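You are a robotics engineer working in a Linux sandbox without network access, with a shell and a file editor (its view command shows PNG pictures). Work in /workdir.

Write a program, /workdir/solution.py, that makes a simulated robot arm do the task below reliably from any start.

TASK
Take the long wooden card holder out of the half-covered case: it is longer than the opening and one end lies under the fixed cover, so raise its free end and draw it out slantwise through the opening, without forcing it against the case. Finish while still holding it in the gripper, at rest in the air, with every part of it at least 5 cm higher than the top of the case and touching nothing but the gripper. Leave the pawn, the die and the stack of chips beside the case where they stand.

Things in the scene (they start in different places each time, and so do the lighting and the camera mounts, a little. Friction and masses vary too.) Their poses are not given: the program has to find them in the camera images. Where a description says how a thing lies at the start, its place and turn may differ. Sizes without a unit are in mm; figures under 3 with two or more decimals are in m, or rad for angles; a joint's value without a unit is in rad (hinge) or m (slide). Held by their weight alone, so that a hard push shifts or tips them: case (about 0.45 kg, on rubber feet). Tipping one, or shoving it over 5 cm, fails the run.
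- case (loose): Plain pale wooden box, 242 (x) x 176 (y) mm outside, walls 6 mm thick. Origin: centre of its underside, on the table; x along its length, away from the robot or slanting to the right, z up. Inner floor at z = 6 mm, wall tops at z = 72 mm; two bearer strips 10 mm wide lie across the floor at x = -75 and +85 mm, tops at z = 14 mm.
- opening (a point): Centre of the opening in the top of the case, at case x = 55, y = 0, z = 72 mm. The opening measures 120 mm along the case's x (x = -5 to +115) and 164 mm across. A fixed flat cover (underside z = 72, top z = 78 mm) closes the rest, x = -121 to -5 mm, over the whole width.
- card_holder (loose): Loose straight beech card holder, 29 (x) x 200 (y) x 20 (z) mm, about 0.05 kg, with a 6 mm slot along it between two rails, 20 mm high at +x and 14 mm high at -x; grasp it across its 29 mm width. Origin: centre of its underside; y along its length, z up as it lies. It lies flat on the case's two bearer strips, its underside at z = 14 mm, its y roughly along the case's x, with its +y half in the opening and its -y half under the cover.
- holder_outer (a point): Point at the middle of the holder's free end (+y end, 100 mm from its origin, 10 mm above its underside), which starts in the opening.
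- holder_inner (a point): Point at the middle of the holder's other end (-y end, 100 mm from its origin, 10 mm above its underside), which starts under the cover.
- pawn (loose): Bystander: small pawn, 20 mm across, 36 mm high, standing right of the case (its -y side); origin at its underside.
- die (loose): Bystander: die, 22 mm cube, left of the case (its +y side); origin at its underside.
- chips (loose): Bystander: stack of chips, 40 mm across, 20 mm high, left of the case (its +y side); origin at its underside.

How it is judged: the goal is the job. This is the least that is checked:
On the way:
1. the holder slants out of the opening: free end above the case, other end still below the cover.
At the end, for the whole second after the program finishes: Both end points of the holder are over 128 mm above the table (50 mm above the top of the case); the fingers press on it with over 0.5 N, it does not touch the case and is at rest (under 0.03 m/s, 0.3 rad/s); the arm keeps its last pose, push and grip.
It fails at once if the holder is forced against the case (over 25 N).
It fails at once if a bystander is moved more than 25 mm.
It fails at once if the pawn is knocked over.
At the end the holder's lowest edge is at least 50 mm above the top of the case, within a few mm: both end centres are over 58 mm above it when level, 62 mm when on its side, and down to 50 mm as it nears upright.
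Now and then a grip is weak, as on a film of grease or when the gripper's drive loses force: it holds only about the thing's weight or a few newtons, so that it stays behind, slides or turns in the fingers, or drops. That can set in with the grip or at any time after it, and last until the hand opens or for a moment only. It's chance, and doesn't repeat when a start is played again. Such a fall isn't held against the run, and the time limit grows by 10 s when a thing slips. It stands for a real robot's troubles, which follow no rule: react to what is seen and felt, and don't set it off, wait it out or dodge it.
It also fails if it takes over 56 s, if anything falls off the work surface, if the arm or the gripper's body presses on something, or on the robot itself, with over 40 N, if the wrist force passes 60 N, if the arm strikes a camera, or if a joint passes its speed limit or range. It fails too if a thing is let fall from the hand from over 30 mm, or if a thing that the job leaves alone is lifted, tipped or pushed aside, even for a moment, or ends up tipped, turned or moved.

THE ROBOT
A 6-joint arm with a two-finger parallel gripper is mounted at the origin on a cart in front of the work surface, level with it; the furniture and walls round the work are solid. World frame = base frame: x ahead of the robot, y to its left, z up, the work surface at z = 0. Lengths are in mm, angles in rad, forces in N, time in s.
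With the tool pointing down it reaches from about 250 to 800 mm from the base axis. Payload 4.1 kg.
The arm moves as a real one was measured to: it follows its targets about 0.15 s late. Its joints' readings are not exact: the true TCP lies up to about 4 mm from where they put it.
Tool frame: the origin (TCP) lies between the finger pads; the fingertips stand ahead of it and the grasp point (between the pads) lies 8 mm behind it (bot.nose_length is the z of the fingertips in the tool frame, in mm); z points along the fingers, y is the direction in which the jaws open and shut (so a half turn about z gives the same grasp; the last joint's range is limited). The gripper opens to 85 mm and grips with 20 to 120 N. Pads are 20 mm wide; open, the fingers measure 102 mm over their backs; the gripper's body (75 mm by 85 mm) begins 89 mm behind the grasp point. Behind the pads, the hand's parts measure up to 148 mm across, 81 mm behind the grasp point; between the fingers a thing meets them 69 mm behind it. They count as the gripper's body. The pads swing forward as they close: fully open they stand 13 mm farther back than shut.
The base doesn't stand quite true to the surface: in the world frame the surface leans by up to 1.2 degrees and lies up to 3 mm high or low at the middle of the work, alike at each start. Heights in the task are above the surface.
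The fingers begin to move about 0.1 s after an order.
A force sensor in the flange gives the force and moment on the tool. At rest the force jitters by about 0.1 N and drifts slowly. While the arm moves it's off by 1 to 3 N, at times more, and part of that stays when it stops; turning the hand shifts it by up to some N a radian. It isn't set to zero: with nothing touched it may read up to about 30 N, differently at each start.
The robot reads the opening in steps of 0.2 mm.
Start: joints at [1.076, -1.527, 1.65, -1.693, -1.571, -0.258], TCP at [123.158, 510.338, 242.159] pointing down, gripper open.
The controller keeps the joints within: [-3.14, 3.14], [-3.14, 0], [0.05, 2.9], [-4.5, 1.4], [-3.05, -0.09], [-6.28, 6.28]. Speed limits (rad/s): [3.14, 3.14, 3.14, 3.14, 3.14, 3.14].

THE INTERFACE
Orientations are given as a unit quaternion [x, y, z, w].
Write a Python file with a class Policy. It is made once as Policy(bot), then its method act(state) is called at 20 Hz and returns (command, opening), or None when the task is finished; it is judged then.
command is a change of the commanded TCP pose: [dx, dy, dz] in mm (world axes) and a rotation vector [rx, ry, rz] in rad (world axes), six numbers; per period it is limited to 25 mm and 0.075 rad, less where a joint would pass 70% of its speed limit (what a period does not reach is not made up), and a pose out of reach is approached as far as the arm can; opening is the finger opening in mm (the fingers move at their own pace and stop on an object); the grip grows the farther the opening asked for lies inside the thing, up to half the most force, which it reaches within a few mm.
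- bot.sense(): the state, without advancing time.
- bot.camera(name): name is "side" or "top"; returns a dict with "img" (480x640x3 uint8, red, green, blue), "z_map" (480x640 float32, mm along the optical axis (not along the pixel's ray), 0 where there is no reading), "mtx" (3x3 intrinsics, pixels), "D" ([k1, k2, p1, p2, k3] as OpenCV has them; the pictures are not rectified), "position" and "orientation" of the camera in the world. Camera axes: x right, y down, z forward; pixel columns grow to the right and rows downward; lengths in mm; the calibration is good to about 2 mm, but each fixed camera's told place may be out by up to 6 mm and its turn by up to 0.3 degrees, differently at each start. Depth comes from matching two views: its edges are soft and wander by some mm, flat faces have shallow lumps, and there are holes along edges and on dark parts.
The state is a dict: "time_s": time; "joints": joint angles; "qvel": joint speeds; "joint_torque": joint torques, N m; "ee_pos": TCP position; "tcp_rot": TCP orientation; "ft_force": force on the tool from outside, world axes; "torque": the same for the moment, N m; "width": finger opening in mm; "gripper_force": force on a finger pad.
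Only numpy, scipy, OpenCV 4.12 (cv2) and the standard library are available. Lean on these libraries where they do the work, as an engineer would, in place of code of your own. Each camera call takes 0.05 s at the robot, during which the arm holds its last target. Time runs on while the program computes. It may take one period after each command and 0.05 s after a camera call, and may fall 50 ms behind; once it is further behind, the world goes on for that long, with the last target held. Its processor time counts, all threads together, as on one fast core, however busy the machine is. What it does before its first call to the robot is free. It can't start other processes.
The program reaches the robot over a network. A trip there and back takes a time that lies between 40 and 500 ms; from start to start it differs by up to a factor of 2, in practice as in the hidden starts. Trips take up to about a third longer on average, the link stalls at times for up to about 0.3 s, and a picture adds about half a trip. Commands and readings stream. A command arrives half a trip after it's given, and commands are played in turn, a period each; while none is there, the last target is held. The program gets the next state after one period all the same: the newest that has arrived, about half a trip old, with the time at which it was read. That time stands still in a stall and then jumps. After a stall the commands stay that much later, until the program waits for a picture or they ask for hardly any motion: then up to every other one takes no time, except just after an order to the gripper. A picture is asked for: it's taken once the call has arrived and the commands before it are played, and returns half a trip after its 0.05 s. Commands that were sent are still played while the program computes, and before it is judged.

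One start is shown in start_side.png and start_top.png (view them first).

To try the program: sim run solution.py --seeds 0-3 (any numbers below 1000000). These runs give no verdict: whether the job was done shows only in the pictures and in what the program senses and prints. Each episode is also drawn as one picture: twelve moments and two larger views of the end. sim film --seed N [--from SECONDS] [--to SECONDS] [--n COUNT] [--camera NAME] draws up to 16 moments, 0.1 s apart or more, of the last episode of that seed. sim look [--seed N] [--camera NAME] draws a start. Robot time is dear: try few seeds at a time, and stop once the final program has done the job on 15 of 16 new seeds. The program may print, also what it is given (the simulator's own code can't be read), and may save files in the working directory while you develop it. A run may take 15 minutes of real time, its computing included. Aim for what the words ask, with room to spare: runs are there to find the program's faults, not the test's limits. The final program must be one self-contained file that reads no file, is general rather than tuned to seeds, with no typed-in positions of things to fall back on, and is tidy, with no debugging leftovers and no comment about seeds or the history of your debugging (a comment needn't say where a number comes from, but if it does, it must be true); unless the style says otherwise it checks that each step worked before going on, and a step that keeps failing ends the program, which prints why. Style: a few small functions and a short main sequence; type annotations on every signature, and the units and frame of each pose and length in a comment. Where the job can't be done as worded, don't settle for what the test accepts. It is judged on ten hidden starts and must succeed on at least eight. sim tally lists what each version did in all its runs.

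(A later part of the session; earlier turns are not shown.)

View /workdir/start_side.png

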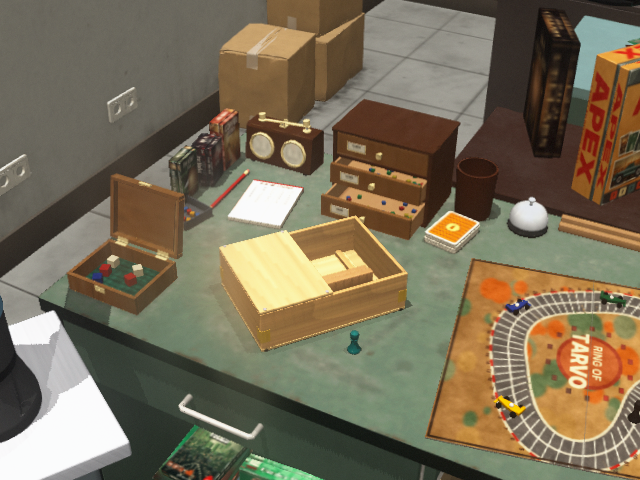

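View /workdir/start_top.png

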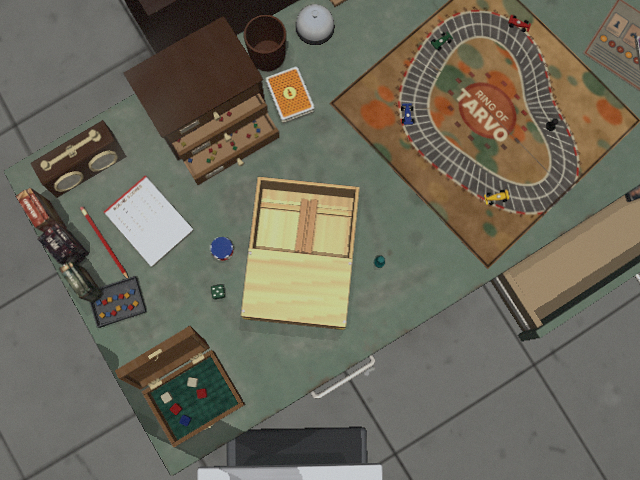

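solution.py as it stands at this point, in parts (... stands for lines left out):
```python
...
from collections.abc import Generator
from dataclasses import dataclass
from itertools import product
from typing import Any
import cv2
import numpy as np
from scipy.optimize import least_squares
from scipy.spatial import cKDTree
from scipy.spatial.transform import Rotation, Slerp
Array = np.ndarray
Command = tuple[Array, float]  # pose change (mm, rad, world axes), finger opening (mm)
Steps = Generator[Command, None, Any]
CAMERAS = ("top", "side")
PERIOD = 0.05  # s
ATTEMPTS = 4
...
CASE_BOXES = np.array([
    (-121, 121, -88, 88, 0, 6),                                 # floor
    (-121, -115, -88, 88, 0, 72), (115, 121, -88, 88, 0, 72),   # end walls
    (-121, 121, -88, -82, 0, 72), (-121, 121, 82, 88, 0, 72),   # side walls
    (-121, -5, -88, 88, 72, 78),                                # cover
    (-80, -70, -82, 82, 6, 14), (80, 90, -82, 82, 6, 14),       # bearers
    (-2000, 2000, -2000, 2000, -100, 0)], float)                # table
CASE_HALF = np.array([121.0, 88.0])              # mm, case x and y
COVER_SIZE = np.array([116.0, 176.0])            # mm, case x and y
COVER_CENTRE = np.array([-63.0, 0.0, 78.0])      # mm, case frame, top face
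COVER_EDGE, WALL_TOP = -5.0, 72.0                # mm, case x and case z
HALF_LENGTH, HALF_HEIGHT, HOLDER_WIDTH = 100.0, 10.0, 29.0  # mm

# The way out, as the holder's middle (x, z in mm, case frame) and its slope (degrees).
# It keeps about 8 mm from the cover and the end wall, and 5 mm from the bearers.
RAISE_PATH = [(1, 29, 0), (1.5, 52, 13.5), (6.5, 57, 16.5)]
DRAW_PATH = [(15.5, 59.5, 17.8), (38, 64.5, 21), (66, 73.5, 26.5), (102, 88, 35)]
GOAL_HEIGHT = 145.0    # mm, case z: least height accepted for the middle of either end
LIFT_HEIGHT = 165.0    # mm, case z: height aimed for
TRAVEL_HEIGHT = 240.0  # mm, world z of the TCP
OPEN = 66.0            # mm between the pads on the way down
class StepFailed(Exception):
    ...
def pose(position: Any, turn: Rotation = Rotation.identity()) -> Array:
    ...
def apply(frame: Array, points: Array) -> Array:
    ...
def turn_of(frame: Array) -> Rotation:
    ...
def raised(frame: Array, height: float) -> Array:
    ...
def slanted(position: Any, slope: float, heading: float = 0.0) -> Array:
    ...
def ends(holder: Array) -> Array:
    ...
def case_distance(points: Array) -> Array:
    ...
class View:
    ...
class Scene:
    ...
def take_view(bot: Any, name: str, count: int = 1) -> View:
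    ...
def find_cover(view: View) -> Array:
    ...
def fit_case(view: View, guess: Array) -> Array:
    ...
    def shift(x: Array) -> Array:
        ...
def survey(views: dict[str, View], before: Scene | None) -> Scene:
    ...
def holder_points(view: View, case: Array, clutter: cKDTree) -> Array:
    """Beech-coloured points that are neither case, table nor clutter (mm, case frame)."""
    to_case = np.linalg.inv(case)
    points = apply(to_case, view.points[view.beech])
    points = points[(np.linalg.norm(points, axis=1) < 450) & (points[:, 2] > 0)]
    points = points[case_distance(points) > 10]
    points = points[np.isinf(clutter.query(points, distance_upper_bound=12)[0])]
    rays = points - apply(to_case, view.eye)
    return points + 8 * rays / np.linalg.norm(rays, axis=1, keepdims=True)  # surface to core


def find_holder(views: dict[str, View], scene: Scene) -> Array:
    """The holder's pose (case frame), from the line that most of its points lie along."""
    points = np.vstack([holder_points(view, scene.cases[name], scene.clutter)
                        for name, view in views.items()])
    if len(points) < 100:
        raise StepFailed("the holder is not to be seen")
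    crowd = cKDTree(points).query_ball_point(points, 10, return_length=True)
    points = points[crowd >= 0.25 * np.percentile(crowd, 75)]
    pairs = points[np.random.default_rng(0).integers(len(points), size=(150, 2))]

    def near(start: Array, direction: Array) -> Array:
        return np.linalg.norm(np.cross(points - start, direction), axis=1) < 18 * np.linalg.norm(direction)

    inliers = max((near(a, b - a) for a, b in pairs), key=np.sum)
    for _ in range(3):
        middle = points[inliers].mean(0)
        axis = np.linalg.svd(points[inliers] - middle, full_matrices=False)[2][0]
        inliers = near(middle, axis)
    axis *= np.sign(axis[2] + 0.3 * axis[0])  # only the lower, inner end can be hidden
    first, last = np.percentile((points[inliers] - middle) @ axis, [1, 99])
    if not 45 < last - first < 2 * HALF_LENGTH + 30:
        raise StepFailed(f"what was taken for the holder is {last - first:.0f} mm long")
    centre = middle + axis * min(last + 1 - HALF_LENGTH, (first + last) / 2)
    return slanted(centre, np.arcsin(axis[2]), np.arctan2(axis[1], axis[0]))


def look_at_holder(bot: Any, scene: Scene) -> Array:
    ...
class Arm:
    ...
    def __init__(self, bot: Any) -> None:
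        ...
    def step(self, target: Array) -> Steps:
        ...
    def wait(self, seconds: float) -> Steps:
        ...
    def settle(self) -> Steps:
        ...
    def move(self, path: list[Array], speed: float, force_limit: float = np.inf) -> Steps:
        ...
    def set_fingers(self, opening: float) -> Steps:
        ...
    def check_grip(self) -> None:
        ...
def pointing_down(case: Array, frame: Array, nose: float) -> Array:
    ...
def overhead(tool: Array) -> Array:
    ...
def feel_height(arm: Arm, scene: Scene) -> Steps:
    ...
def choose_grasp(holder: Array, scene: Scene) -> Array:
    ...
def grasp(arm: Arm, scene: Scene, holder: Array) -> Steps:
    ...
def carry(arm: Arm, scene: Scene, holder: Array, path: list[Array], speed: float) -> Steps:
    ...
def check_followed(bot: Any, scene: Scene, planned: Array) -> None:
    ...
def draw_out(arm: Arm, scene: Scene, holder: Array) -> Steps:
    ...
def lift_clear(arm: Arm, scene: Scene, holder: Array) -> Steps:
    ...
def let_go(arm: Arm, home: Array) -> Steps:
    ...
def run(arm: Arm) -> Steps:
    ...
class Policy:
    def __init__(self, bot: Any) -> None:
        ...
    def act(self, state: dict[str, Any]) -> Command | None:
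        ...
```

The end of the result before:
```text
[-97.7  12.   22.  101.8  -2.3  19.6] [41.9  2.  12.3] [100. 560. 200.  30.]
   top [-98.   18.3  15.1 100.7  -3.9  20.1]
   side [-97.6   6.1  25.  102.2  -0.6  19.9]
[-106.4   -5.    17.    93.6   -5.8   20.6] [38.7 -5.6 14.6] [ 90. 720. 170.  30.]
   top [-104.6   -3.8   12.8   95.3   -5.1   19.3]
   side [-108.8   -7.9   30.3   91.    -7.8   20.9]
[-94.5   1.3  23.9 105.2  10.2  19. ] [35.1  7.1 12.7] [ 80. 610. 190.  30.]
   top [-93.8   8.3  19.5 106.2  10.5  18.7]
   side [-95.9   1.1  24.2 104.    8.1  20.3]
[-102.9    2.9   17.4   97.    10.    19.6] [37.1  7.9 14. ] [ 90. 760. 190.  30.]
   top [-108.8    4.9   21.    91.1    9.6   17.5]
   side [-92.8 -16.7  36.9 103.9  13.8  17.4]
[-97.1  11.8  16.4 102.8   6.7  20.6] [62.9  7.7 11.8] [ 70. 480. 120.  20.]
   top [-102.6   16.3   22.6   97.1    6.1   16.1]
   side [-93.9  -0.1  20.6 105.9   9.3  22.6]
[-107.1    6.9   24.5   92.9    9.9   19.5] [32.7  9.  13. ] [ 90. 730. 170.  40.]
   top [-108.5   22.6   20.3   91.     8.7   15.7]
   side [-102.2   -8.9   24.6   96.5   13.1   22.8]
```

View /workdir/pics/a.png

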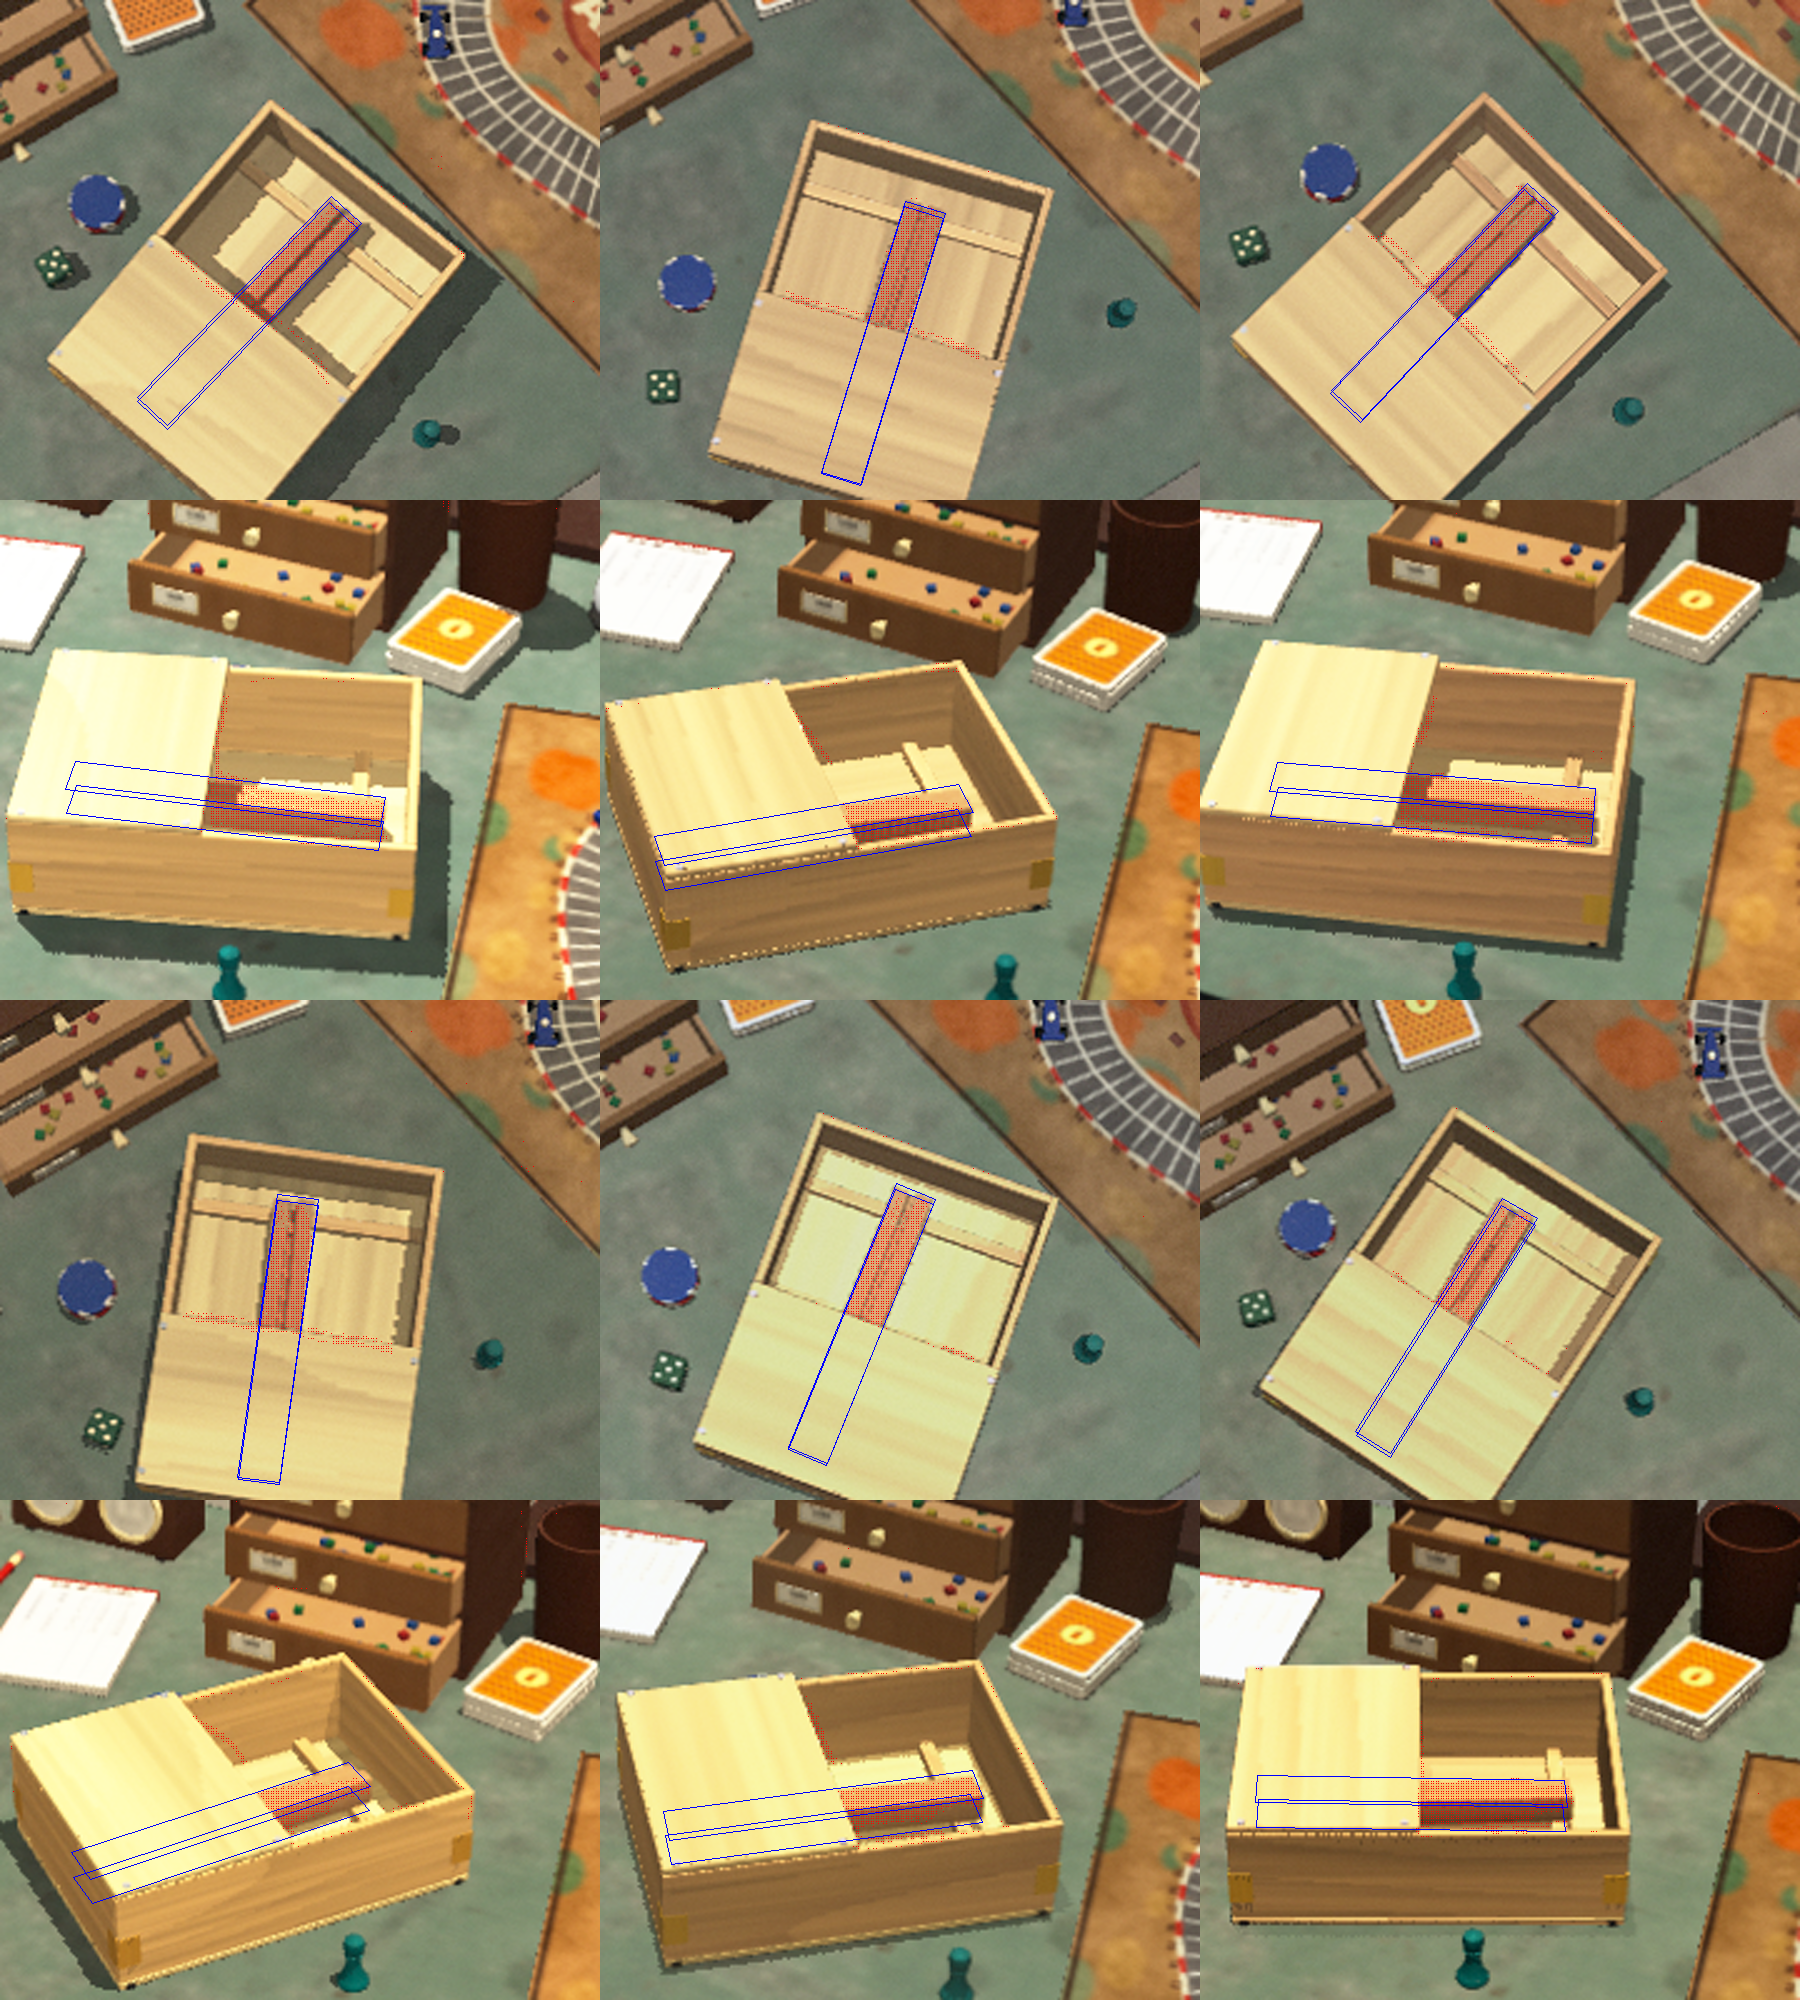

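```bash
cd /workdir; python3 - <<'E'
s=open('solution.py').read()
s=s.replace("points + 8 * rays","points + 5 * rays")
s=s.replace("""    return slanted(centre, np.arcsin(axis[2]), np.arctan2(axis[1], axis[0]))
""","""    slope = np.arcsin(axis[2])
    if abs(slope) < 0.1 and centre[2] < 34 and (np.abs(centre[:2]) < CASE_HALF).all():
        centre[2], slope = BEARER_TOP + HALF_HEIGHT, 0.0  # it lies on the bearers
    return slanted(centre, slope, np.arctan2(axis[1], axis[0]))
""")
s=s.replace("COVER_EDGE, WALL_TOP = -5.0, 72.0                # mm, case x and case z","COVER_EDGE = -5.0                                # mm, case x\nWALL_TOP, BEARER_TOP = 72.0, 14.0                # mm, case z")
open('solution.py','w').write(s)
E
cat > dev/hook.py <<'E'

# ---- dev logging
import pickle,time as _t
np.set_printoptions(precision=1,suppress=True,linewidth=150)
LOG={'st':[],'fh':[],'shots':[]}
_fh=find_holder
class BotW:
    def __init__(s,b):s.b=b;s.nose_length=b.nose_length;s.last={}
    def sense(s):return s.b.sense()
    def camera(s,n):s.last[n]=s.b.camera(n);return s.last[n]
def find_holder(views,scene,*a):
    LOG['fh'].append(dict(shots=dict(PW.bot.last),cases=scene.cases,case=scene.case,clutter=scene.clutter.data,t=PW.arm.state['time_s'],tcp=PW.arm.target))
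    H=_fh(views,scene,*a);LOG['fh'][-1]['H']=H
    print('t=%.1f holder'%PW.arm.state['time_s'],ends(H).ravel(),'casez %.1f'%scene.case[2,3],'w %.1f f %.1f'%(PW.arm.state['width'],PW.arm.state['gripper_force']));return H
_P=Policy
class Policy(_P):
    def __init__(s,bot):
        global PW;PW=s;s.bot=BotW(bot);super().__init__(s.bot)
    def act(s,st):
        r=super().act(st)
        r=s.meddle(st,r) if r is not None else r
        LOG['st'].append((st,s.arm.target,s.arm.opening))
        if r is None:
            f=f'/workdir/data/r{_t.time_ns()}.pkl';print(f);pickle.dump(LOG,open(f,'wb'))
        return r
    def meddle(s,st,r):return r
E
cat solution.py dev/hook.py > dev/run.py; sim run dev/run.py --seeds 0-1; ls pics
```

```text
seed 0: ran (24.85 s, 0.73 s of it while the program computed)
  peaks (forces smoothed over 0.04 s; joint_speed as a share of its limit): {'wrist_N': 55.26, 'joint_speed': 0.27}
  printed:
    t=0.0 holder [-95.1  -0.3  24.  104.6  10.1  24. ] casez 0.3 w 85.4 f 0.0
    t=16.2 holder [-93.1  -3.3  32.9 101.2  -3.4  80. ] casez -4.7 w 25.3 f 59.3
    followed -2.6 -4.8 -2.9
    t=19.7 holder [ 15.8  -0.2  28.4 181.6  -1.3 140.2] casez -4.7 w 25.3 f 59.3
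    followed -4.8 -2.9 -1.0
    t=22.4 holder [ 14.   -1.3 164.7 181.2  -2.2 274.4] casez -4.7 w 25.3 f 59.3
    holder out: its ends are [165. 274.] mm above the table
    /workdir/data/r1799219305161835413.pkl
seed 1: ran (23.47 s, 0.71 s of it while the program computed)
  peaks (forces smoothed over 0.04 s; joint_speed as a share of its limit): {'wrist_N': 48.07, 'joint_speed': 0.31}
  printed:
    t=0.0 holder [-103.5   10.9   24.    96.5    7.5   24. ] casez -4.0 w 85.4 f 0.0
    t=14.9 holder [-82.7 -22.6  38.2 110.3   8.2  80.6] casez -5.1 w 25.3 f 58.8
    followed 6.2 -6.8 -4.0
    t=18.3 holder [ 17.8 -12.5  24.9 180.9   6.9 139. ] casez -5.1 w 25.3 f 58.8
    followed -6.1 -3.5 -0.0
    t=21.0 holder [ 18.  -13.  160.4 181.3   4.6 274.6] casez -5.1 w 25.3 f 58.8
    holder out: its ends are [160. 275.] mm above the table
    /workdir/data/r1799219304407796740.pkl
seed 0 drawn, picture: /workdir/pics/film_8_0.png
seed 1 drawn, picture: /workdir/pics/film_8_1.png
2 run
a.png
b.png
film_8_0.png
film_8_1.png
```

View /workdir/pics/film_8_0.png

```bash
cd /workdir; cat > dev/log.py <<'E'
import pickle,sys,numpy as np
np.set_printoptions(precision=2,suppress=True,linewidth=170)
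L=pickle.load(open(sys.argv[1],'rb'));a,b,k=float(sys.argv[2]),float(sys.argv[3]),int(sys.argv[4])
f0=L['st'][0][0]['ft_force']
for st,T,o in L['st'][::k]:
    if a<=st['time_s']<=b:print('%.2f'%st['time_s'],T[:3,3],st['ee_pos'],st['ft_force']-f0,st['torque'],o,st['width'],'%.1f'%st['gripper_force'])
E
python3 dev/log.py data/r1799219305161835413.pkl 4.5 9.5 1;  python3 dev/log.py data/r1799219305161835413.pkl 9.5 25 4
```

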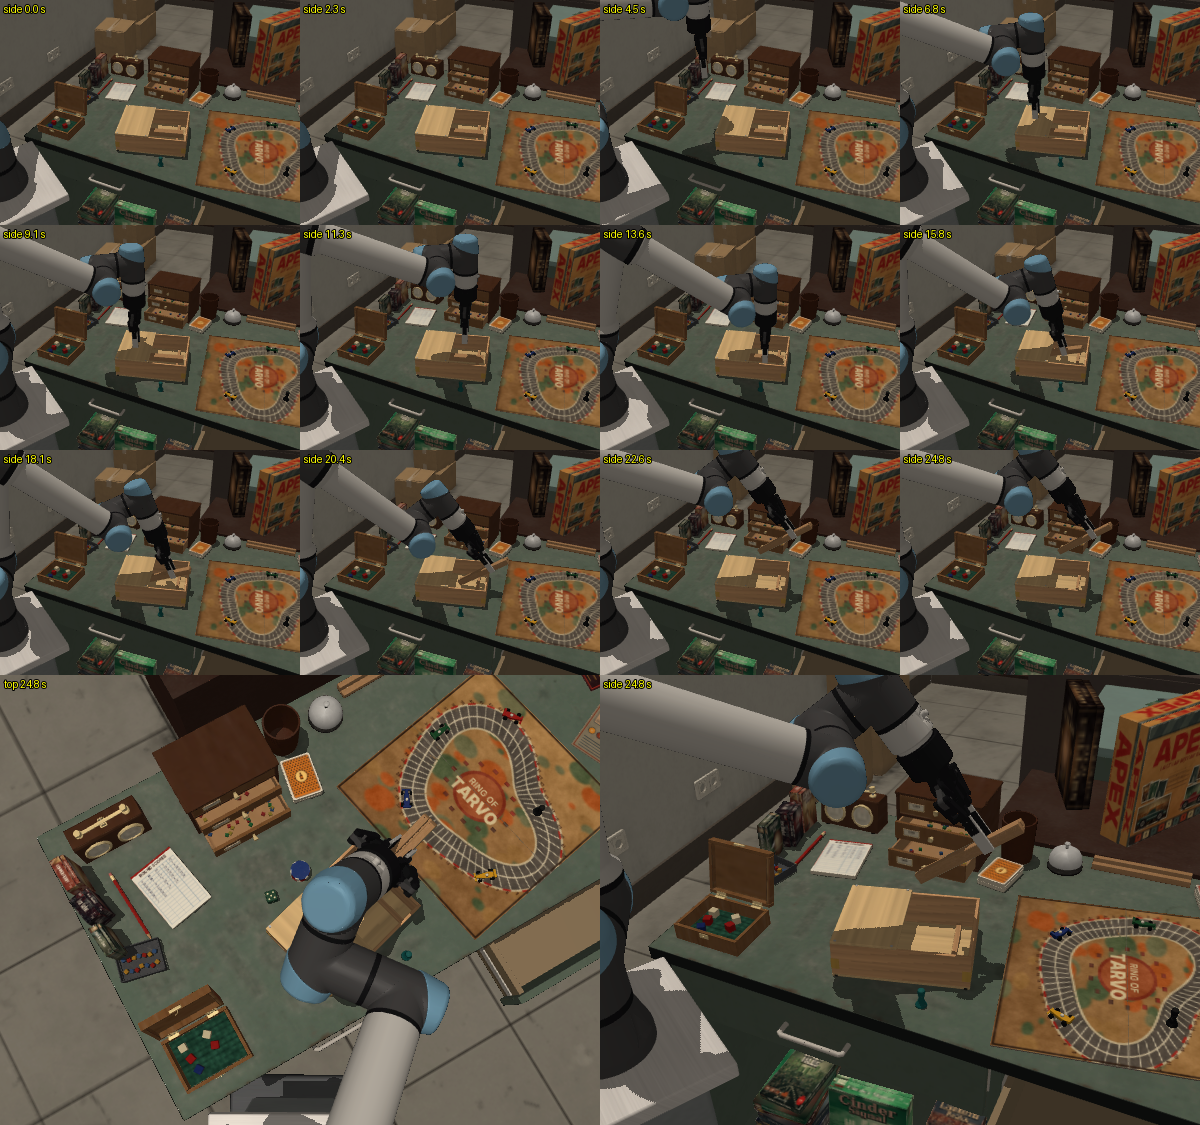

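```text
4.52 [472.34 -50.42 239.44] [413.93  44.71 240.51] [  7.69 -12.91  -1.2 ] [-0.36 -0.27 -0.12] 29.0 28.960000000000004 0.0
4.61 [472.34 -50.42 223.49] [426.97  23.62 240.44] [  7.6  -13.34   0.11] [-0.37 -0.26 -0.12] 29.0 28.960000000000004 0.0
4.66 [472.34 -50.42 208.42] [433.8   12.56 240.39] [  7.72 -15.54  -0.52] [-0.39 -0.25 -0.12] 29.0 28.960000000000004 0.0
4.70 [472.34 -50.42 194.27] [439.35   3.57 240.36] [  6.05 -16.44   0.42] [-0.41 -0.26 -0.13] 29.0 28.960000000000004 0.0
4.74 [472.34 -50.42 181.07] [444.75  -5.16 240.32] [  6.93 -16.32   0.59] [-0.42 -0.25 -0.14] 29.0 28.960000000000004 0.0
4.81 [472.34 -50.42 168.83] [453.06 -18.62 240.27] [  5.94 -16.89  -0.51] [-0.42 -0.24 -0.14] 29.0 28.960000000000004 0.0
4.86 [472.34 -50.42 157.58] [459.01 -28.25 240.19] [  6.92 -16.93  -0.37] [-0.45 -0.24 -0.14] 29.0 28.960000000000004 0.0
4.91 [472.34 -50.42 147.34] [464.59 -37.11 239.3 ] [  7.98 -17.75   2.88] [-0.62 -0.33 -0.14] 29.0 28.960000000000004 0.0
4.95 [472.34 -50.42 138.13] [468.06 -42.55 235.19] [  7.16 -17.24   2.73] [-0.62 -0.34 -0.15] 29.0 28.960000000000004 0.0
5.00 [472.34 -50.42 129.96] [470.49 -46.5  226.06] [  7.31 -18.11   1.76] [-0.55 -0.27 -0.15] 29.0 28.960000000000004 0.0
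5.05 [472.34 -50.42 122.85] [471.69 -48.57 214.24] [  5.77 -17.51   0.21] [-0.5  -0.23 -0.15] 29.0 28.960000000000004 0.0
5.10 [472.34 -50.42 116.82] [472.28 -49.61 201.49] [  4.03 -16.38  -1.37] [-0.47 -0.22 -0.14] 29.0 28.960000000000004 0.0
5.15 [472.34 -50.42 111.86] [472.54 -50.11 188.73] [  2.87 -17.46  -1.72] [-0.45 -0.21 -0.13] 29.0 28.960000000000004 0.0
5.18 [472.34 -50.42 108.  ] [472.63 -50.29 180.47] [  5.47 -18.96  -1.05] [-0.45 -0.21 -0.14] 29.0 28.960000000000004 0.0
5.22 [472.34 -50.42 105.24] [472.67 -50.42 170.59] [  7.23 -18.09  -0.11] [-0.43 -0.22 -0.15] 29.0 28.960000000000004 0.0
5.30 [472.34 -50.42 103.57] [472.64 -50.49 154.25] [  6.63 -17.14  -0.9 ] [-0.43 -0.22 -0.14] 29.0 28.960000000000004 0.0
5.36 [472.34 -50.42 103.02] [472.58 -50.5  143.01] [  5.55 -16.23   0.42] [-0.44 -0.21 -0.14] 29.0 28.960000000000004 0.0
5.41 [472.34 -50.42 103.02] [472.52 -50.48 134.48] [  4.76 -15.39  -1.51] [-0.44 -0.21 -0.14] 29.0 28.960000000000004 0.0
5.45 [472.34 -50.42 103.02] [472.47 -50.47 128.15] [  5.09 -16.53   0.25] [-0.43 -0.2  -0.14] 29.0 28.960000000000004 0.0
5.50 [472.34 -50.42 103.02] [472.41 -50.45 121.52] [  4.63 -17.22  -0.22] [-0.43 -0.21 -0.14] 29.0 28.960000000000004 0.0
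5.55 [472.34 -50.42 103.02] [472.35 -50.43 115.97] [  5.56 -15.96   1.14] [-0.42 -0.22 -0.14] 29.0 28.960000000000004 0.0
5.61 [472.34 -50.42 103.02] [472.3  -50.41 110.86] [  5.62 -15.92   0.15] [-0.43 -0.21 -0.13] 29.0 28.960000000000004 0.0
5.66 [472.34 -50.42 103.02] [472.25 -50.4  107.65] [  6.01 -16.27   0.01] [-0.43 -0.22 -0.14] 29.0 28.960000000000004 0.0
5.71 [472.34 -50.42 103.02] [472.25 -50.39 105.57] [  6.09 -17.32   0.21] [-0.45 -0.22 -0.16] 29.0 28.960000000000004 0.0
5.76 [472.34 -50.42 103.02] [472.26 -50.4  104.33] [  5.8  -16.76   0.11] [-0.43 -0.2  -0.14] 29.0 28.960000000000004 0.0
5.77 [472.34 -50.42 103.02] [472.26 -50.39 104.19] [  5.9  -16.62   0.02] [-0.42 -0.2  -0.14] 29.0 28.960000000000004 0.0
5.82 [472.34 -50.42 103.02] [472.27 -50.4  103.59] [  5.79 -16.29   0.24] [-0.43 -0.19 -0.13] 29.0 28.960000000000004 0.0
5.89 [472.34 -50.42 103.02] [472.31 -50.41 103.22] [  5.5  -16.48   0.37] [-0.43 -0.22 -0.14] 29.0 28.960000000000004 0.0
5.96 [472.34 -50.42 103.02] [472.32 -50.41 103.09] [  5.63 -16.19   0.02] [-0.44 -0.22 -0.14] 29.0 28.960000000000004 0.0
6.01 [472.34 -50.42 103.02] [472.33 -50.41 103.05] [  5.58 -16.22   0.32] [-0.43 -0.21 -0.14] 29.0 28.960000000000004 0.0
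6.06 [472.34 -50.42 103.02] [472.34 -50.42 103.04] [  5.74 -16.33   0.28] [-0.43 -0.21 -0.14] 29.0 28.960000000000004 0.0
6.10 [472.34 -50.42 102.67] [472.34 -50.42 103.03] [  5.71 -16.06   0.4 ] [-0.42 -0.21 -0.15] 29.0 28.960000000000004 0.0
6.15 [472.34 -50.42 102.32] [472.34 -50.42 103.02] [  5.88 -16.42   0.11] [-0.43 -0.2  -0.13] 29.0 28.960000000000004 0.0
6.18 [472.34 -50.42 101.97] [472.34 -50.42 103.02] [  5.61 -16.34   0.27] [-0.43 -0.21 -0.14] 29.0 28.960000000000004 0.0
6.23 [472.34 -50.42 101.62] [472.34 -50.42 103.01] [  5.61 -16.29   0.36] [-0.43 -0.21 -0.14] 29.0 28.960000000000004 0.0
6.28 [472.34 -50.42 101.27] [472.34 -50.42 103.02] [  5.38 -16.26   0.03] [-0.43 -0.21 -0.14] 29.0 28.960000000000004 0.0
6.33 [472.34 -50.42 100.92] [472.34 -50.42 103.02] [  5.71 -16.57   0.25] [-0.43 -0.21 -0.14] 29.0 28.960000000000004 0.0
6.37 [472.34 -50.42 100.57] [472.34 -50.42 103.01] [  5.58 -16.4    0.26] [-0.42 -0.21 -0.13] 29.0 28.960000000000004 0.0
6.44 [472.34 -50.42 100.22] [472.36 -50.42 102.87] [  5.48 -16.19   0.12] [-0.43 -0.2  -0.14] 29.0 28.960000000000004 0.0
6.51 [472.34 -50.42  99.87] [472.35 -50.42 102.54] [  5.07 -16.59   0.3 ] [-0.43 -0.2  -0.14] 29.0 28.960000000000004 0.0
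6.56 [472.34 -50.42  99.52] [472.35 -50.41 102.24] [  5.22 -16.89   0.06] [-0.44 -0.2  -0.15] 29.0 28.960000000000004 0.0
6.60 [472.34 -50.42  99.17] [472.34 -50.42 101.97] [  5.51 -16.58   0.36] [-0.43 -0.2  -0.15] 29.0 28.960000000000004 0.0
6.66 [472.34 -50.42  98.82] [472.34 -50.42 101.6 ] [  5.87 -16.15   0.47] [-0.42 -0.21 -0.14] 29.0 28.960000000000004 0.0
6.71 [472.34 -50.42  98.47] [472.34 -50.42 101.27] [  5.69 -16.15   0.35] [-0.42 -0.2  -0.13] 29.0 28.960000000000004 0.0
6.76 [472.34 -50.42  98.12] [472.35 -50.43 100.94] [  5.43 -16.28   0.5 ] [-0.41 -0.2  -0.15] 29.0 28.960000000000004 0.0
6.81 [472.34 -50.42  97.77] [472.34 -50.41 100.58] [  5.57 -16.63   0.14] [-0.44 -0.21 -0.14] 29.0 28.960000000000004 0.0
6.85 [472.34 -50.42  97.42] [472.34 -50.42 100.31] [  5.84 -16.35   0.47] [-0.42 -0.19 -0.14] 29.0 28.960000000000004 0.0
6.91 [472.34 -50.42  97.07] [472.34 -50.42  99.89] [  5.11 -15.95   0.47] [-0.42 -0.2  -0.15] 29.0 28.960000000000004 0.0
6.96 [472.34 -50.42  96.72] [472.34 -50.42  99.55] [  5.24 -16.32   0.4 ] [-0.43 -0.2  -0.14] 29.0 28.960000000000004 0.0
7.01 [472.34 -50.42  96.37] [472.35 -50.42  99.2 ] [  5.38 -16.52   0.48] [-0.43 -0.21 -0.14] 29.0 28.960000000000004 0.0
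7.06 [472.34 -50.42  96.02] [472.34 -50.42  98.84] [  5.39 -16.38   0.33] [-0.44 -0.2  -0.14] 29.0 28.960000000000004 0.0
7.11 [472.34 -50.42  95.67] [472.34 -50.42  98.5 ] [  5.15 -16.     0.36] [-0.43 -0.2  -0.15] 29.0 28.960000000000004 0.0
7.14 [472.34 -50.42  95.32] [472.34 -50.42  98.26] [  5.43 -16.16   0.84] [-0.43 -0.21 -0.13] 29.0 28.960000000000004 0.0
7.19 [472.34 -50.42  94.97] [472.33 -50.42  97.91] [  5.63 -16.14   0.71] [-0.43 -0.21 -0.13] 29.0 28.960000000000004 0.0
7.24 [472.34 -50.42  94.62] [472.34 -50.42  97.56] [  5.86 -16.01   0.01] [-0.42 -0.22 -0.14] 29.0 28.960000000000004 0.0
7.29 [472.34 -50.42  94.27] [472.34 -50.42  97.21] [  5.41 -16.14  -0.01] [-0.43 -0.2  -0.14] 29.0 28.960000000000004 0.0
7.35 [472.34 -50.42  93.92] [472.34 -50.42  96.8 ] [  5.96 -16.25   0.58] [-0.44 -0.21 -0.15] 29.0 28.960000000000004 0.0
7.41 [472.34 -50.42  93.57] [472.34 -50.42  96.4 ] [  5.4  -16.43   0.4 ] [-0.44 -0.22 -0.14] 29.0 28.960000000000004 0.0
7.46 [472.34 -50.42  93.22] [472.34 -50.42  96.07] [  5.54 -16.35   0.31] [-0.44 -0.21 -0.15] 29.0 28.960000000000004 0.0
7.49 [472.34 -50.42  92.87] [472.34 -50.42  95.86] [  5.75 -16.41   0.43] [-0.43 -0.21 -0.14] 29.0 28.960000000000004 0.0
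7.54 [472.34 -50.42  92.52] [472.34 -50.42  95.54] [  6.05 -15.85   0.29] [-0.44 -0.22 -0.14] 29.0 28.960000000000004 0.0
7.58 [472.34 -50.42  92.17] [472.34 -50.42  95.32] [  5.99 -16.2    0.05] [-0.42 -0.22 -0.14] 29.0 28.960000000000004 0.0
7.66 [472.34 -50.42  91.82] [472.34 -50.42  94.76] [  5.83 -16.22   0.15] [-0.43 -0.22 -0.14] 29.0 28.960000000000004 0.0
7.70 [472.34 -50.42  91.47] [472.34 -50.42  94.46] [  5.8  -16.22   0.14] [-0.43 -0.21 -0.14] 29.0 28.960000000000004 0.0
7.74 [472.34 -50.42  91.12] [472.34 -50.42  94.17] [  5.78 -16.05   0.24] [-0.43 -0.21 -0.14] 29.0 28.960000000000004 0.0
7.79 [472.34 -50.42  90.77] [472.33 -50.42  93.83] [  5.99 -15.96   0.09] [-0.42 -0.21 -0.14] 29.0 28.960000000000004 0.0
7.84 [472.34 -50.42  90.42] [472.34 -50.42  93.48] [  6.03 -16.25   0.4 ] [-0.42 -0.22 -0.15] 29.0 28.960000000000004 0.0
7.90 [472.34 -50.42  90.07] [472.34 -50.41  93.08] [  5.77 -15.97   0.4 ] [-0.42 -0.22 -0.14] 29.0 28.960000000000004 0.0
7.95 [472.34 -50.42  89.72] [472.34 -50.42  92.72] [  5.81 -16.21   0.35] [-0.43 -0.21 -0.14] 29.0 28.960000000000004 0.0
8.00 [472.34 -50.42  89.37] [472.34 -50.42  92.37] [  5.55 -16.38   0.37] [-0.42 -0.22 -0.14] 29.0 28.960000000000004 0.0
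8.06 [472.34 -50.42  89.02] [472.33 -50.41  91.96] [  5.95 -16.22   0.11] [-0.43 -0.22 -0.14] 29.0 28.960000000000004 0.0
8.11 [472.34 -50.42  88.67] [472.34 -50.42  91.61] [  5.95 -16.33   0.44] [-0.43 -0.22 -0.14] 29.0 28.960000000000004 0.0
8.16 [472.34 -50.42  88.32] [472.34 -50.42  91.27] [  5.62 -16.42   0.39] [-0.44 -0.21 -0.14] 29.0 28.960000000000004 0.0
8.18 [472.34 -50.42  87.97] [472.34 -50.42  91.09] [  5.75 -16.32   0.42] [-0.42 -0.21 -0.13] 29.0 28.960000000000004 0.0
8.23 [472.34 -50.42  87.62] [472.34 -50.41  90.74] [  5.71 -16.39   0.77] [-0.43 -0.2  -0.14] 29.0 28.960000000000004 0.0
8.30 [472.34 -50.42  87.27] [472.34 -50.42  90.27] [  5.86 -16.54   0.42] [-0.43 -0.21 -0.14] 29.0 28.960000000000004 0.0
8.35 [472.34 -50.42  86.92] [472.34 -50.42  89.92] [  5.21 -16.93   1.04] [-0.44 -0.2  -0.14] 29.0 28.960000000000004 0.0
8.40 [472.34 -50.42  86.57] [472.33 -50.42  89.57] [  5.44 -16.74   0.72] [-0.43 -0.2  -0.14] 29.0 28.960000000000004 0.0
8.46 [472.34 -50.42  86.22] [472.34 -50.42  89.17] [  5.46 -16.38   0.64] [-0.43 -0.21 -0.14] 29.0 28.960000000000004 0.0
8.51 [472.34 -50.42  85.87] [472.34 -50.42  88.82] [  5.58 -15.98   0.38] [-0.43 -0.21 -0.14] 29.0 28.960000000000004 0.0
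8.52 [472.34 -50.42  85.52] [472.34 -50.43  88.76] [  5.39 -16.33   0.31] [-0.44 -0.22 -0.14] 29.0 28.960000000000004 0.0
8.61 [472.34 -50.42  85.17] [472.34 -50.43  88.11] [  5.52 -16.82   0.14] [-0.43 -0.2  -0.15] 29.0 28.960000000000004 0.0
8.66 [472.34 -50.42  84.82] [472.34 -50.42  87.76] [  5.48 -16.94  -0.02] [-0.43 -0.2  -0.14] 29.0 28.960000000000004 0.0
8.70 [472.34 -50.42  84.47] [472.34 -50.42  87.47] [  5.59 -16.64   0.45] [-0.43 -0.21 -0.14] 29.0 28.960000000000004 0.0
8.75 [472.34 -50.42  84.12] [472.34 -50.42  87.13] [  5.79 -16.36   0.26] [-0.45 -0.22 -0.14] 29.0 28.960000000000004 0.0
8.79 [472.34 -50.42  83.77] [472.34 -50.42  86.85] [  5.93 -16.44   0.3 ] [-0.43 -0.21 -0.14] 29.0 28.960000000000004 0.0
8.86 [472.34 -50.42  83.42] [472.34 -50.42  86.4 ] [  5.49 -16.46  -0.04] [-0.42 -0.22 -0.14] 29.0 28.960000000000004 0.0
8.91 [472.34 -50.42  83.07] [472.34 -50.42  86.06] [  5.54 -16.71   0.48] [-0.43 -0.2  -0.14] 29.0 28.960000000000004 0.0
8.95 [472.34 -50.42  82.72] [472.34 -50.42  85.77] [  4.9  -16.61   0.33] [-0.43 -0.2  -0.14] 29.0 28.960000000000004 0.0
9.00 [472.34 -50.42  82.37] [472.34 -50.42  85.43] [  5.41 -16.78   0.6 ] [-0.43 -0.2  -0.14] 29.0 28.960000000000004 0.0
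9.05 [472.34 -50.42  82.02] [472.34 -50.42  85.08] [  5.14 -16.98   0.3 ] [-0.44 -0.19 -0.14] 29.0 28.960000000000004 0.0
9.08 [472.34 -50.42  81.67] [472.34 -50.42  84.85] [  4.91 -16.85   0.55] [-0.44 -0.19 -0.14] 29.0 28.960000000000004 0.0
9.09 [472.34 -50.42  81.32] [472.34 -50.41  84.79] [  4.99 -16.77   0.6 ] [-0.45 -0.19 -0.14] 29.0 28.960000000000004 0.0
9.14 [472.34 -50.42  80.97] [472.34 -50.42  84.44] [  5.54 -16.43   0.62] [-0.44 -0.2  -0.14] 29.0 28.960000000000004 0.0
9.21 [472.34 -50.42  82.65] [472.38 -50.45  84.06] [  2.09 -15.46   8.87] [-0.11  0.86 -0.2 ] 29.0 28.960000000000004 4.3
9.31 [472.34 -50.42  87.22] [472.47 -50.48  83.86] [ -3.44 -13.02  22.16] [ 0.44  2.81 -0.32] 29.0 28.960000000000004 10.8
9.33 [472.34 -50.42  93.47] [472.49 -50.49  83.82] [ -4.73 -12.    25.26] [ 0.57  3.28 -0.36] 29.0 28.960000000000004 12.4
9.38 [472.34 -50.42  99.72] [472.53 -50.5   83.73] [ -7.51 -10.66  31.75] [ 0.86  4.24 -0.4 ] 29.0 28.960000000000004 15.7
9.44 [472.34 -50.42 104.3 ] [472.58 -50.51  83.62] [-11.66  -9.29  40.24] [ 1.24  5.44 -0.42] 29.0 28.960000000000004 19.7
9.45 [472.34 -50.42 105.97] [472.59 -50.51  83.62] [-11.98  -9.14  40.95] [ 1.3   5.6  -0.42] 29.0 28.960000000000004 20.3
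9.71 [472.34 -50.42 105.97] [472.22 -50.33  87.11] [  5.26 -16.65  -1.74] [-0.44 -0.19 -0.15] 29.0 28.960000000000004 0.0
9.89 [472.34 -50.42 105.97] [472.57 -50.5  102.37] [  4.67 -16.72   0.15] [-0.45 -0.21 -0.15] 29.0 28.960000000000004 0.0
10.11 [476.82 -54.25 106.46] [472.38 -50.43 105.79] [  5.33 -16.38  -0.32] [-0.44 -0.2  -0.14] 66.0 28.960000000000004 0.0
10.28 [506.72 -79.8  109.7 ] [472.35 -50.43 105.96] [  5.63 -16.62  -0.32] [-0.44 -0.19 -0.14] 66.0 28.960000000000004 0.0
10.47 [ 540.68 -108.82  113.38] [476.98 -54.3  106.5 ] [  5.3  -14.7   -0.21] [-0.32 -0.08 -0.14] 66.0 44.96000000000001 0.0
10.70 [ 550.51 -117.22  114.45] [508.48 -80.99 110.2 ] [  7.02 -17.01   1.89] [-0.4  -0.18 -0.14] 66.0 65.92 0.0
10.89 [ 550.51 -117.22  114.45] [ 537.14 -105.68  113.11] [  7.05 -17.23  -0.  ] [-0.49 -0.28 -0.13] 66.0 65.92 0.0
11.10 [ 550.51 -117.22  114.45] [ 549.37 -116.31  114.26] [  5.74 -16.77  -0.41] [-0.45 -0.23 -0.13] 66.0 65.92 0.0
11.31 [ 550.51 -117.25  111.59] [ 550.44 -117.16  114.41] [  5.17 -15.96  -0.46] [-0.42 -0.2  -0.14] 66.0 65.92 0.0
11.47 [ 550.48 -117.35   99.55] [ 550.51 -117.21  114.44] [  5.32 -15.89  -0.62] [-0.42 -0.19 -0.14] 66.0 65.92 0.0
11.70 [ 550.43 -117.52   80.58] [ 550.58 -117.28  111.33] [  5.61 -16.46   0.59] [-0.42 -0.22 -0.14] 66.0 65.92 0.0
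11.91 [ 550.38 -117.7    58.71] [ 550.58 -117.4    99.27] [  6.74 -16.22   1.27] [-0.42 -0.23 -0.15] 66.0 65.92 0.0
12.10 [ 550.33 -117.88   38.59] [ 550.55 -117.55   81.55] [  5.91 -16.14  -0.13] [-0.42 -0.21 -0.13] 66.0 65.92 0.0
12.28 [ 550.3  -118.     24.51] [ 550.49 -117.72   62.79] [  5.55 -14.99   0.06] [-0.42 -0.21 -0.12] 66.0 65.92 0.0
12.48 [ 550.29 -118.04   19.46] [ 550.38 -117.87   41.59] [  5.67 -15.13   0.72] [-0.42 -0.25 -0.15] 66.0 65.92 0.0
12.71 [ 550.29 -118.04   19.46] [ 550.28 -117.99   25.43] [  5.84 -16.62   0.43] [-0.43 -0.24 -0.14] 66.0 65.92 0.0
12.89 [ 550.29 -118.04   19.46] [ 550.22 -118.     20.16] [  5.79 -16.33   0.22] [-0.43 -0.23 -0.14] 66.0 65.92 0.0
13.11 [ 550.29 -118.04   19.46] [ 550.27 -118.03   19.48] [  6.2  -16.12   0.34] [-0.43 -0.23 -0.14] 0 65.92 0.0
13.29 [ 550.29 -118.04   19.46] [ 550.29 -118.04   19.46] [  6.01 -16.17   0.42] [-0.43 -0.24 -0.14] 0 64.64 0.0
13.46 [ 550.29 -118.04   19.46] [ 550.29 -118.04   19.45] [  6.04 -16.22   0.26] [-0.43 -0.23 -0.15] 0 40.160000000000004 0.0
13.68 [ 550.29 -118.04   19.46] [ 550.74 -118.2    19.99] [  6.34 -16.04   6.25] [-0.31 -0.33 -0.18] 0 25.28 59.9
13.91 [ 549.26 -118.34   20.16] [ 550.73 -118.19   19.98] [  6.4  -16.16   6.47] [-0.3  -0.34 -0.18] 0 25.28 59.9
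14.07 [ 546.26 -119.22   22.22] [ 550.71 -118.2    20.  ] [  7.06 -16.15   5.13] [-0.35 -0.54 -0.15] 0 25.28 59.8
14.28 [ 542.93 -120.16   25.92] [ 549.22 -118.35   20.24] [  6.03 -16.4   -0.27] [-0.42 -0.23 -0.15] 0 25.28 59.3
14.50 [ 542.88 -120.04   32.11] [ 546.07 -119.26   22.31] [  6.2  -15.71  -0.15] [-0.43 -0.23 -0.14] 0 25.28 59.3
14.71 [ 542.82 -119.91   39.02] [ 543.38 -120.09   25.62] [  5.76 -16.55  -0.67] [-0.44 -0.2  -0.14] 0 25.28 59.3
14.91 [ 542.77 -119.78   46.02] [ 542.92 -120.07   31.44] [  5.   -17.16  -0.97] [-0.37 -0.14 -0.15] 0 25.28 59.3
15.08 [ 542.71 -119.65   52.45] [ 542.86 -119.96   37.37] [  5.04 -15.73   0.37] [-0.31 -0.07 -0.17] 0 25.28 59.3
15.30 [ 543.59 -120.46   57.56] [ 542.79 -119.8    44.92] [  5.36 -16.67   0.39] [-0.22 -0.01 -0.17] 0 25.28 59.3
15.50 [ 545.19 -121.99   60.9 ] [ 542.73 -119.66   51.41] [  5.74 -16.88   1.77] [-0.15  0.07 -0.16] 0 25.28 59.3
15.70 [ 545.91 -122.67   62.38] [ 543.42 -120.27   56.73] [  5.64 -16.09   1.98] [-0.07  0.12 -0.17] 0 25.28 59.3
15.91 [ 545.94 -122.7    62.45] [ 545.01 -121.79   60.45] [  5.46 -15.47   1.54] [-0.02  0.19 -0.17] 0 25.28 59.3
16.11 [ 545.94 -122.7    62.45] [ 545.76 -122.53   62.1 ] [  5.3  -16.15   2.11] [-0.01  0.18 -0.17] 0 25.28 59.3
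17.09 [ 547.22 -123.94   63.12] [ 545.92 -122.68   62.41] [  5.24 -16.16   2.33] [-0.01  0.19 -0.18] 0 25.28 59.3
17.28 [ 550.96 -127.59   65.09] [ 546.01 -122.8    62.46] [  5.24 -15.91   2.18] [-0.01  0.19 -0.18] 0 25.28 59.3
17.48 [ 556.99 -133.46   67.87] [ 547.58 -124.31   63.29] [  5.37 -16.19   1.46] [-0.01  0.21 -0.18] 0 25.28 59.3
17.67 [ 564.85 -141.12   71.35] [ 550.9  -127.54   65.02] [  4.48 -15.82   2.42] [ 0.02  0.22 -0.18] 0 25.28 59.3
17.88 [ 573.27 -149.31   76.16] [ 556.47 -132.96   67.6 ] [  5.52 -15.48   2.1 ] [ 0.06  0.24 -0.18] 0 25.28 59.3
18.08 [ 581.9  -157.7    81.67] [ 564.44 -140.7    71.15] [  5.45 -15.42   2.78] [ 0.09  0.27 -0.18] 0 25.28 59.3
18.29 [ 590.11 -165.67   87.43] [ 572.53 -148.59   75.66] [  5.86 -16.19   3.64] [ 0.14  0.3  -0.19] 0 25.28 59.3
18.46 [ 597.21 -172.56   93.11] [ 579.59 -155.44   80.11] [  4.74 -16.01   3.74] [ 0.19  0.35 -0.19] 0 25.28 59.3
18.69 [ 603.2  -178.36   97.9 ] [ 589.26 -164.8    86.74] [  4.62 -15.52   3.86] [ 0.26  0.43 -0.2 ] 0 25.28 59.3
18.87 [ 607.63 -182.66  101.45] [ 595.6  -170.98   91.73] [  4.53 -14.76   4.02] [ 0.31  0.47 -0.2 ] 0 25.28 59.3
19.09 [ 610.2  -185.16  103.5 ] [ 602.5  -177.69   97.26] [  4.28 -16.04   4.25] [ 0.38  0.51 -0.19] 0 25.28 59.3
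19.28 [ 610.79 -185.73  103.97] [ 606.91 -181.97  100.79] [  3.82 -15.33   4.72] [ 0.42  0.56 -0.2 ] 0 25.28 59.3
19.49 [ 610.79 -185.73  103.97] [ 609.81 -184.79  103.12] [  4.91 -15.52   5.3 ] [ 0.43  0.56 -0.19] 0 25.28 59.3
19.66 [ 610.79 -185.72  104.37] [ 610.62 -185.57  103.78] [  4.45 -14.57   5.62] [ 0.45  0.57 -0.19] 0 25.28 59.3
20.58 [ 610.81 -185.65  113.59] [ 610.76 -185.72  103.91] [  4.56 -14.83   5.68] [ 0.45  0.56 -0.19] 0 25.28 59.3
20.77 [ 610.86 -185.47  133.45] [ 610.72 -185.69  105.18] [  4.09 -15.12   5.28] [ 0.46  0.58 -0.18] 0 25.28 59.3
20.95 [ 610.92 -185.24  160.28] [ 610.73 -185.62  112.89] [  4.18 -15.91   4.98] [ 0.47  0.61 -0.2 ] 0 25.28 59.3
21.19 [ 610.99 -185.    189.12] [ 610.9  -185.46  136.45] [  5.42 -15.72   5.77] [ 0.46  0.58 -0.2 ] 0 25.28 59.3
21.36 [ 611.05 -184.78  214.64] [ 611.03 -185.31  157.03] [  4.56 -15.35   6.06] [ 0.45  0.59 -0.21] 0 25.28 59.3
21.56 [ 611.09 -184.63  232.12] [ 611.12 -185.1   183.71] [  3.81 -15.03   4.28] [ 0.44  0.58 -0.2 ] 0 25.28 59.3
21.78 [ 611.11 -184.57  238.32] [ 611.19 -184.84  212.63] [  5.23 -14.22   5.51] [ 0.43  0.57 -0.2 ] 0 25.28 59.3
21.98 [ 611.11 -184.57  238.32] [ 611.19 -184.68  229.92] [  4.14 -15.53   5.97] [ 0.43  0.58 -0.2 ] 0 25.28 59.3
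22.15 [ 611.11 -184.57  238.32] [ 611.15 -184.59  237.08] [  4.6  -15.35   4.95] [ 0.43  0.56 -0.2 ] 0 25.28 59.3
22.37 [ 611.11 -184.57  238.32] [ 611.11 -184.56  238.22] [  4.77 -14.96   5.24] [ 0.44  0.59 -0.21] 0 25.28 59.3
23.32 [ 611.11 -184.57  238.32] [ 611.09 -184.55  238.26] [  4.8  -15.24   5.12] [ 0.44  0.57 -0.21] 0 25.28 59.3
```

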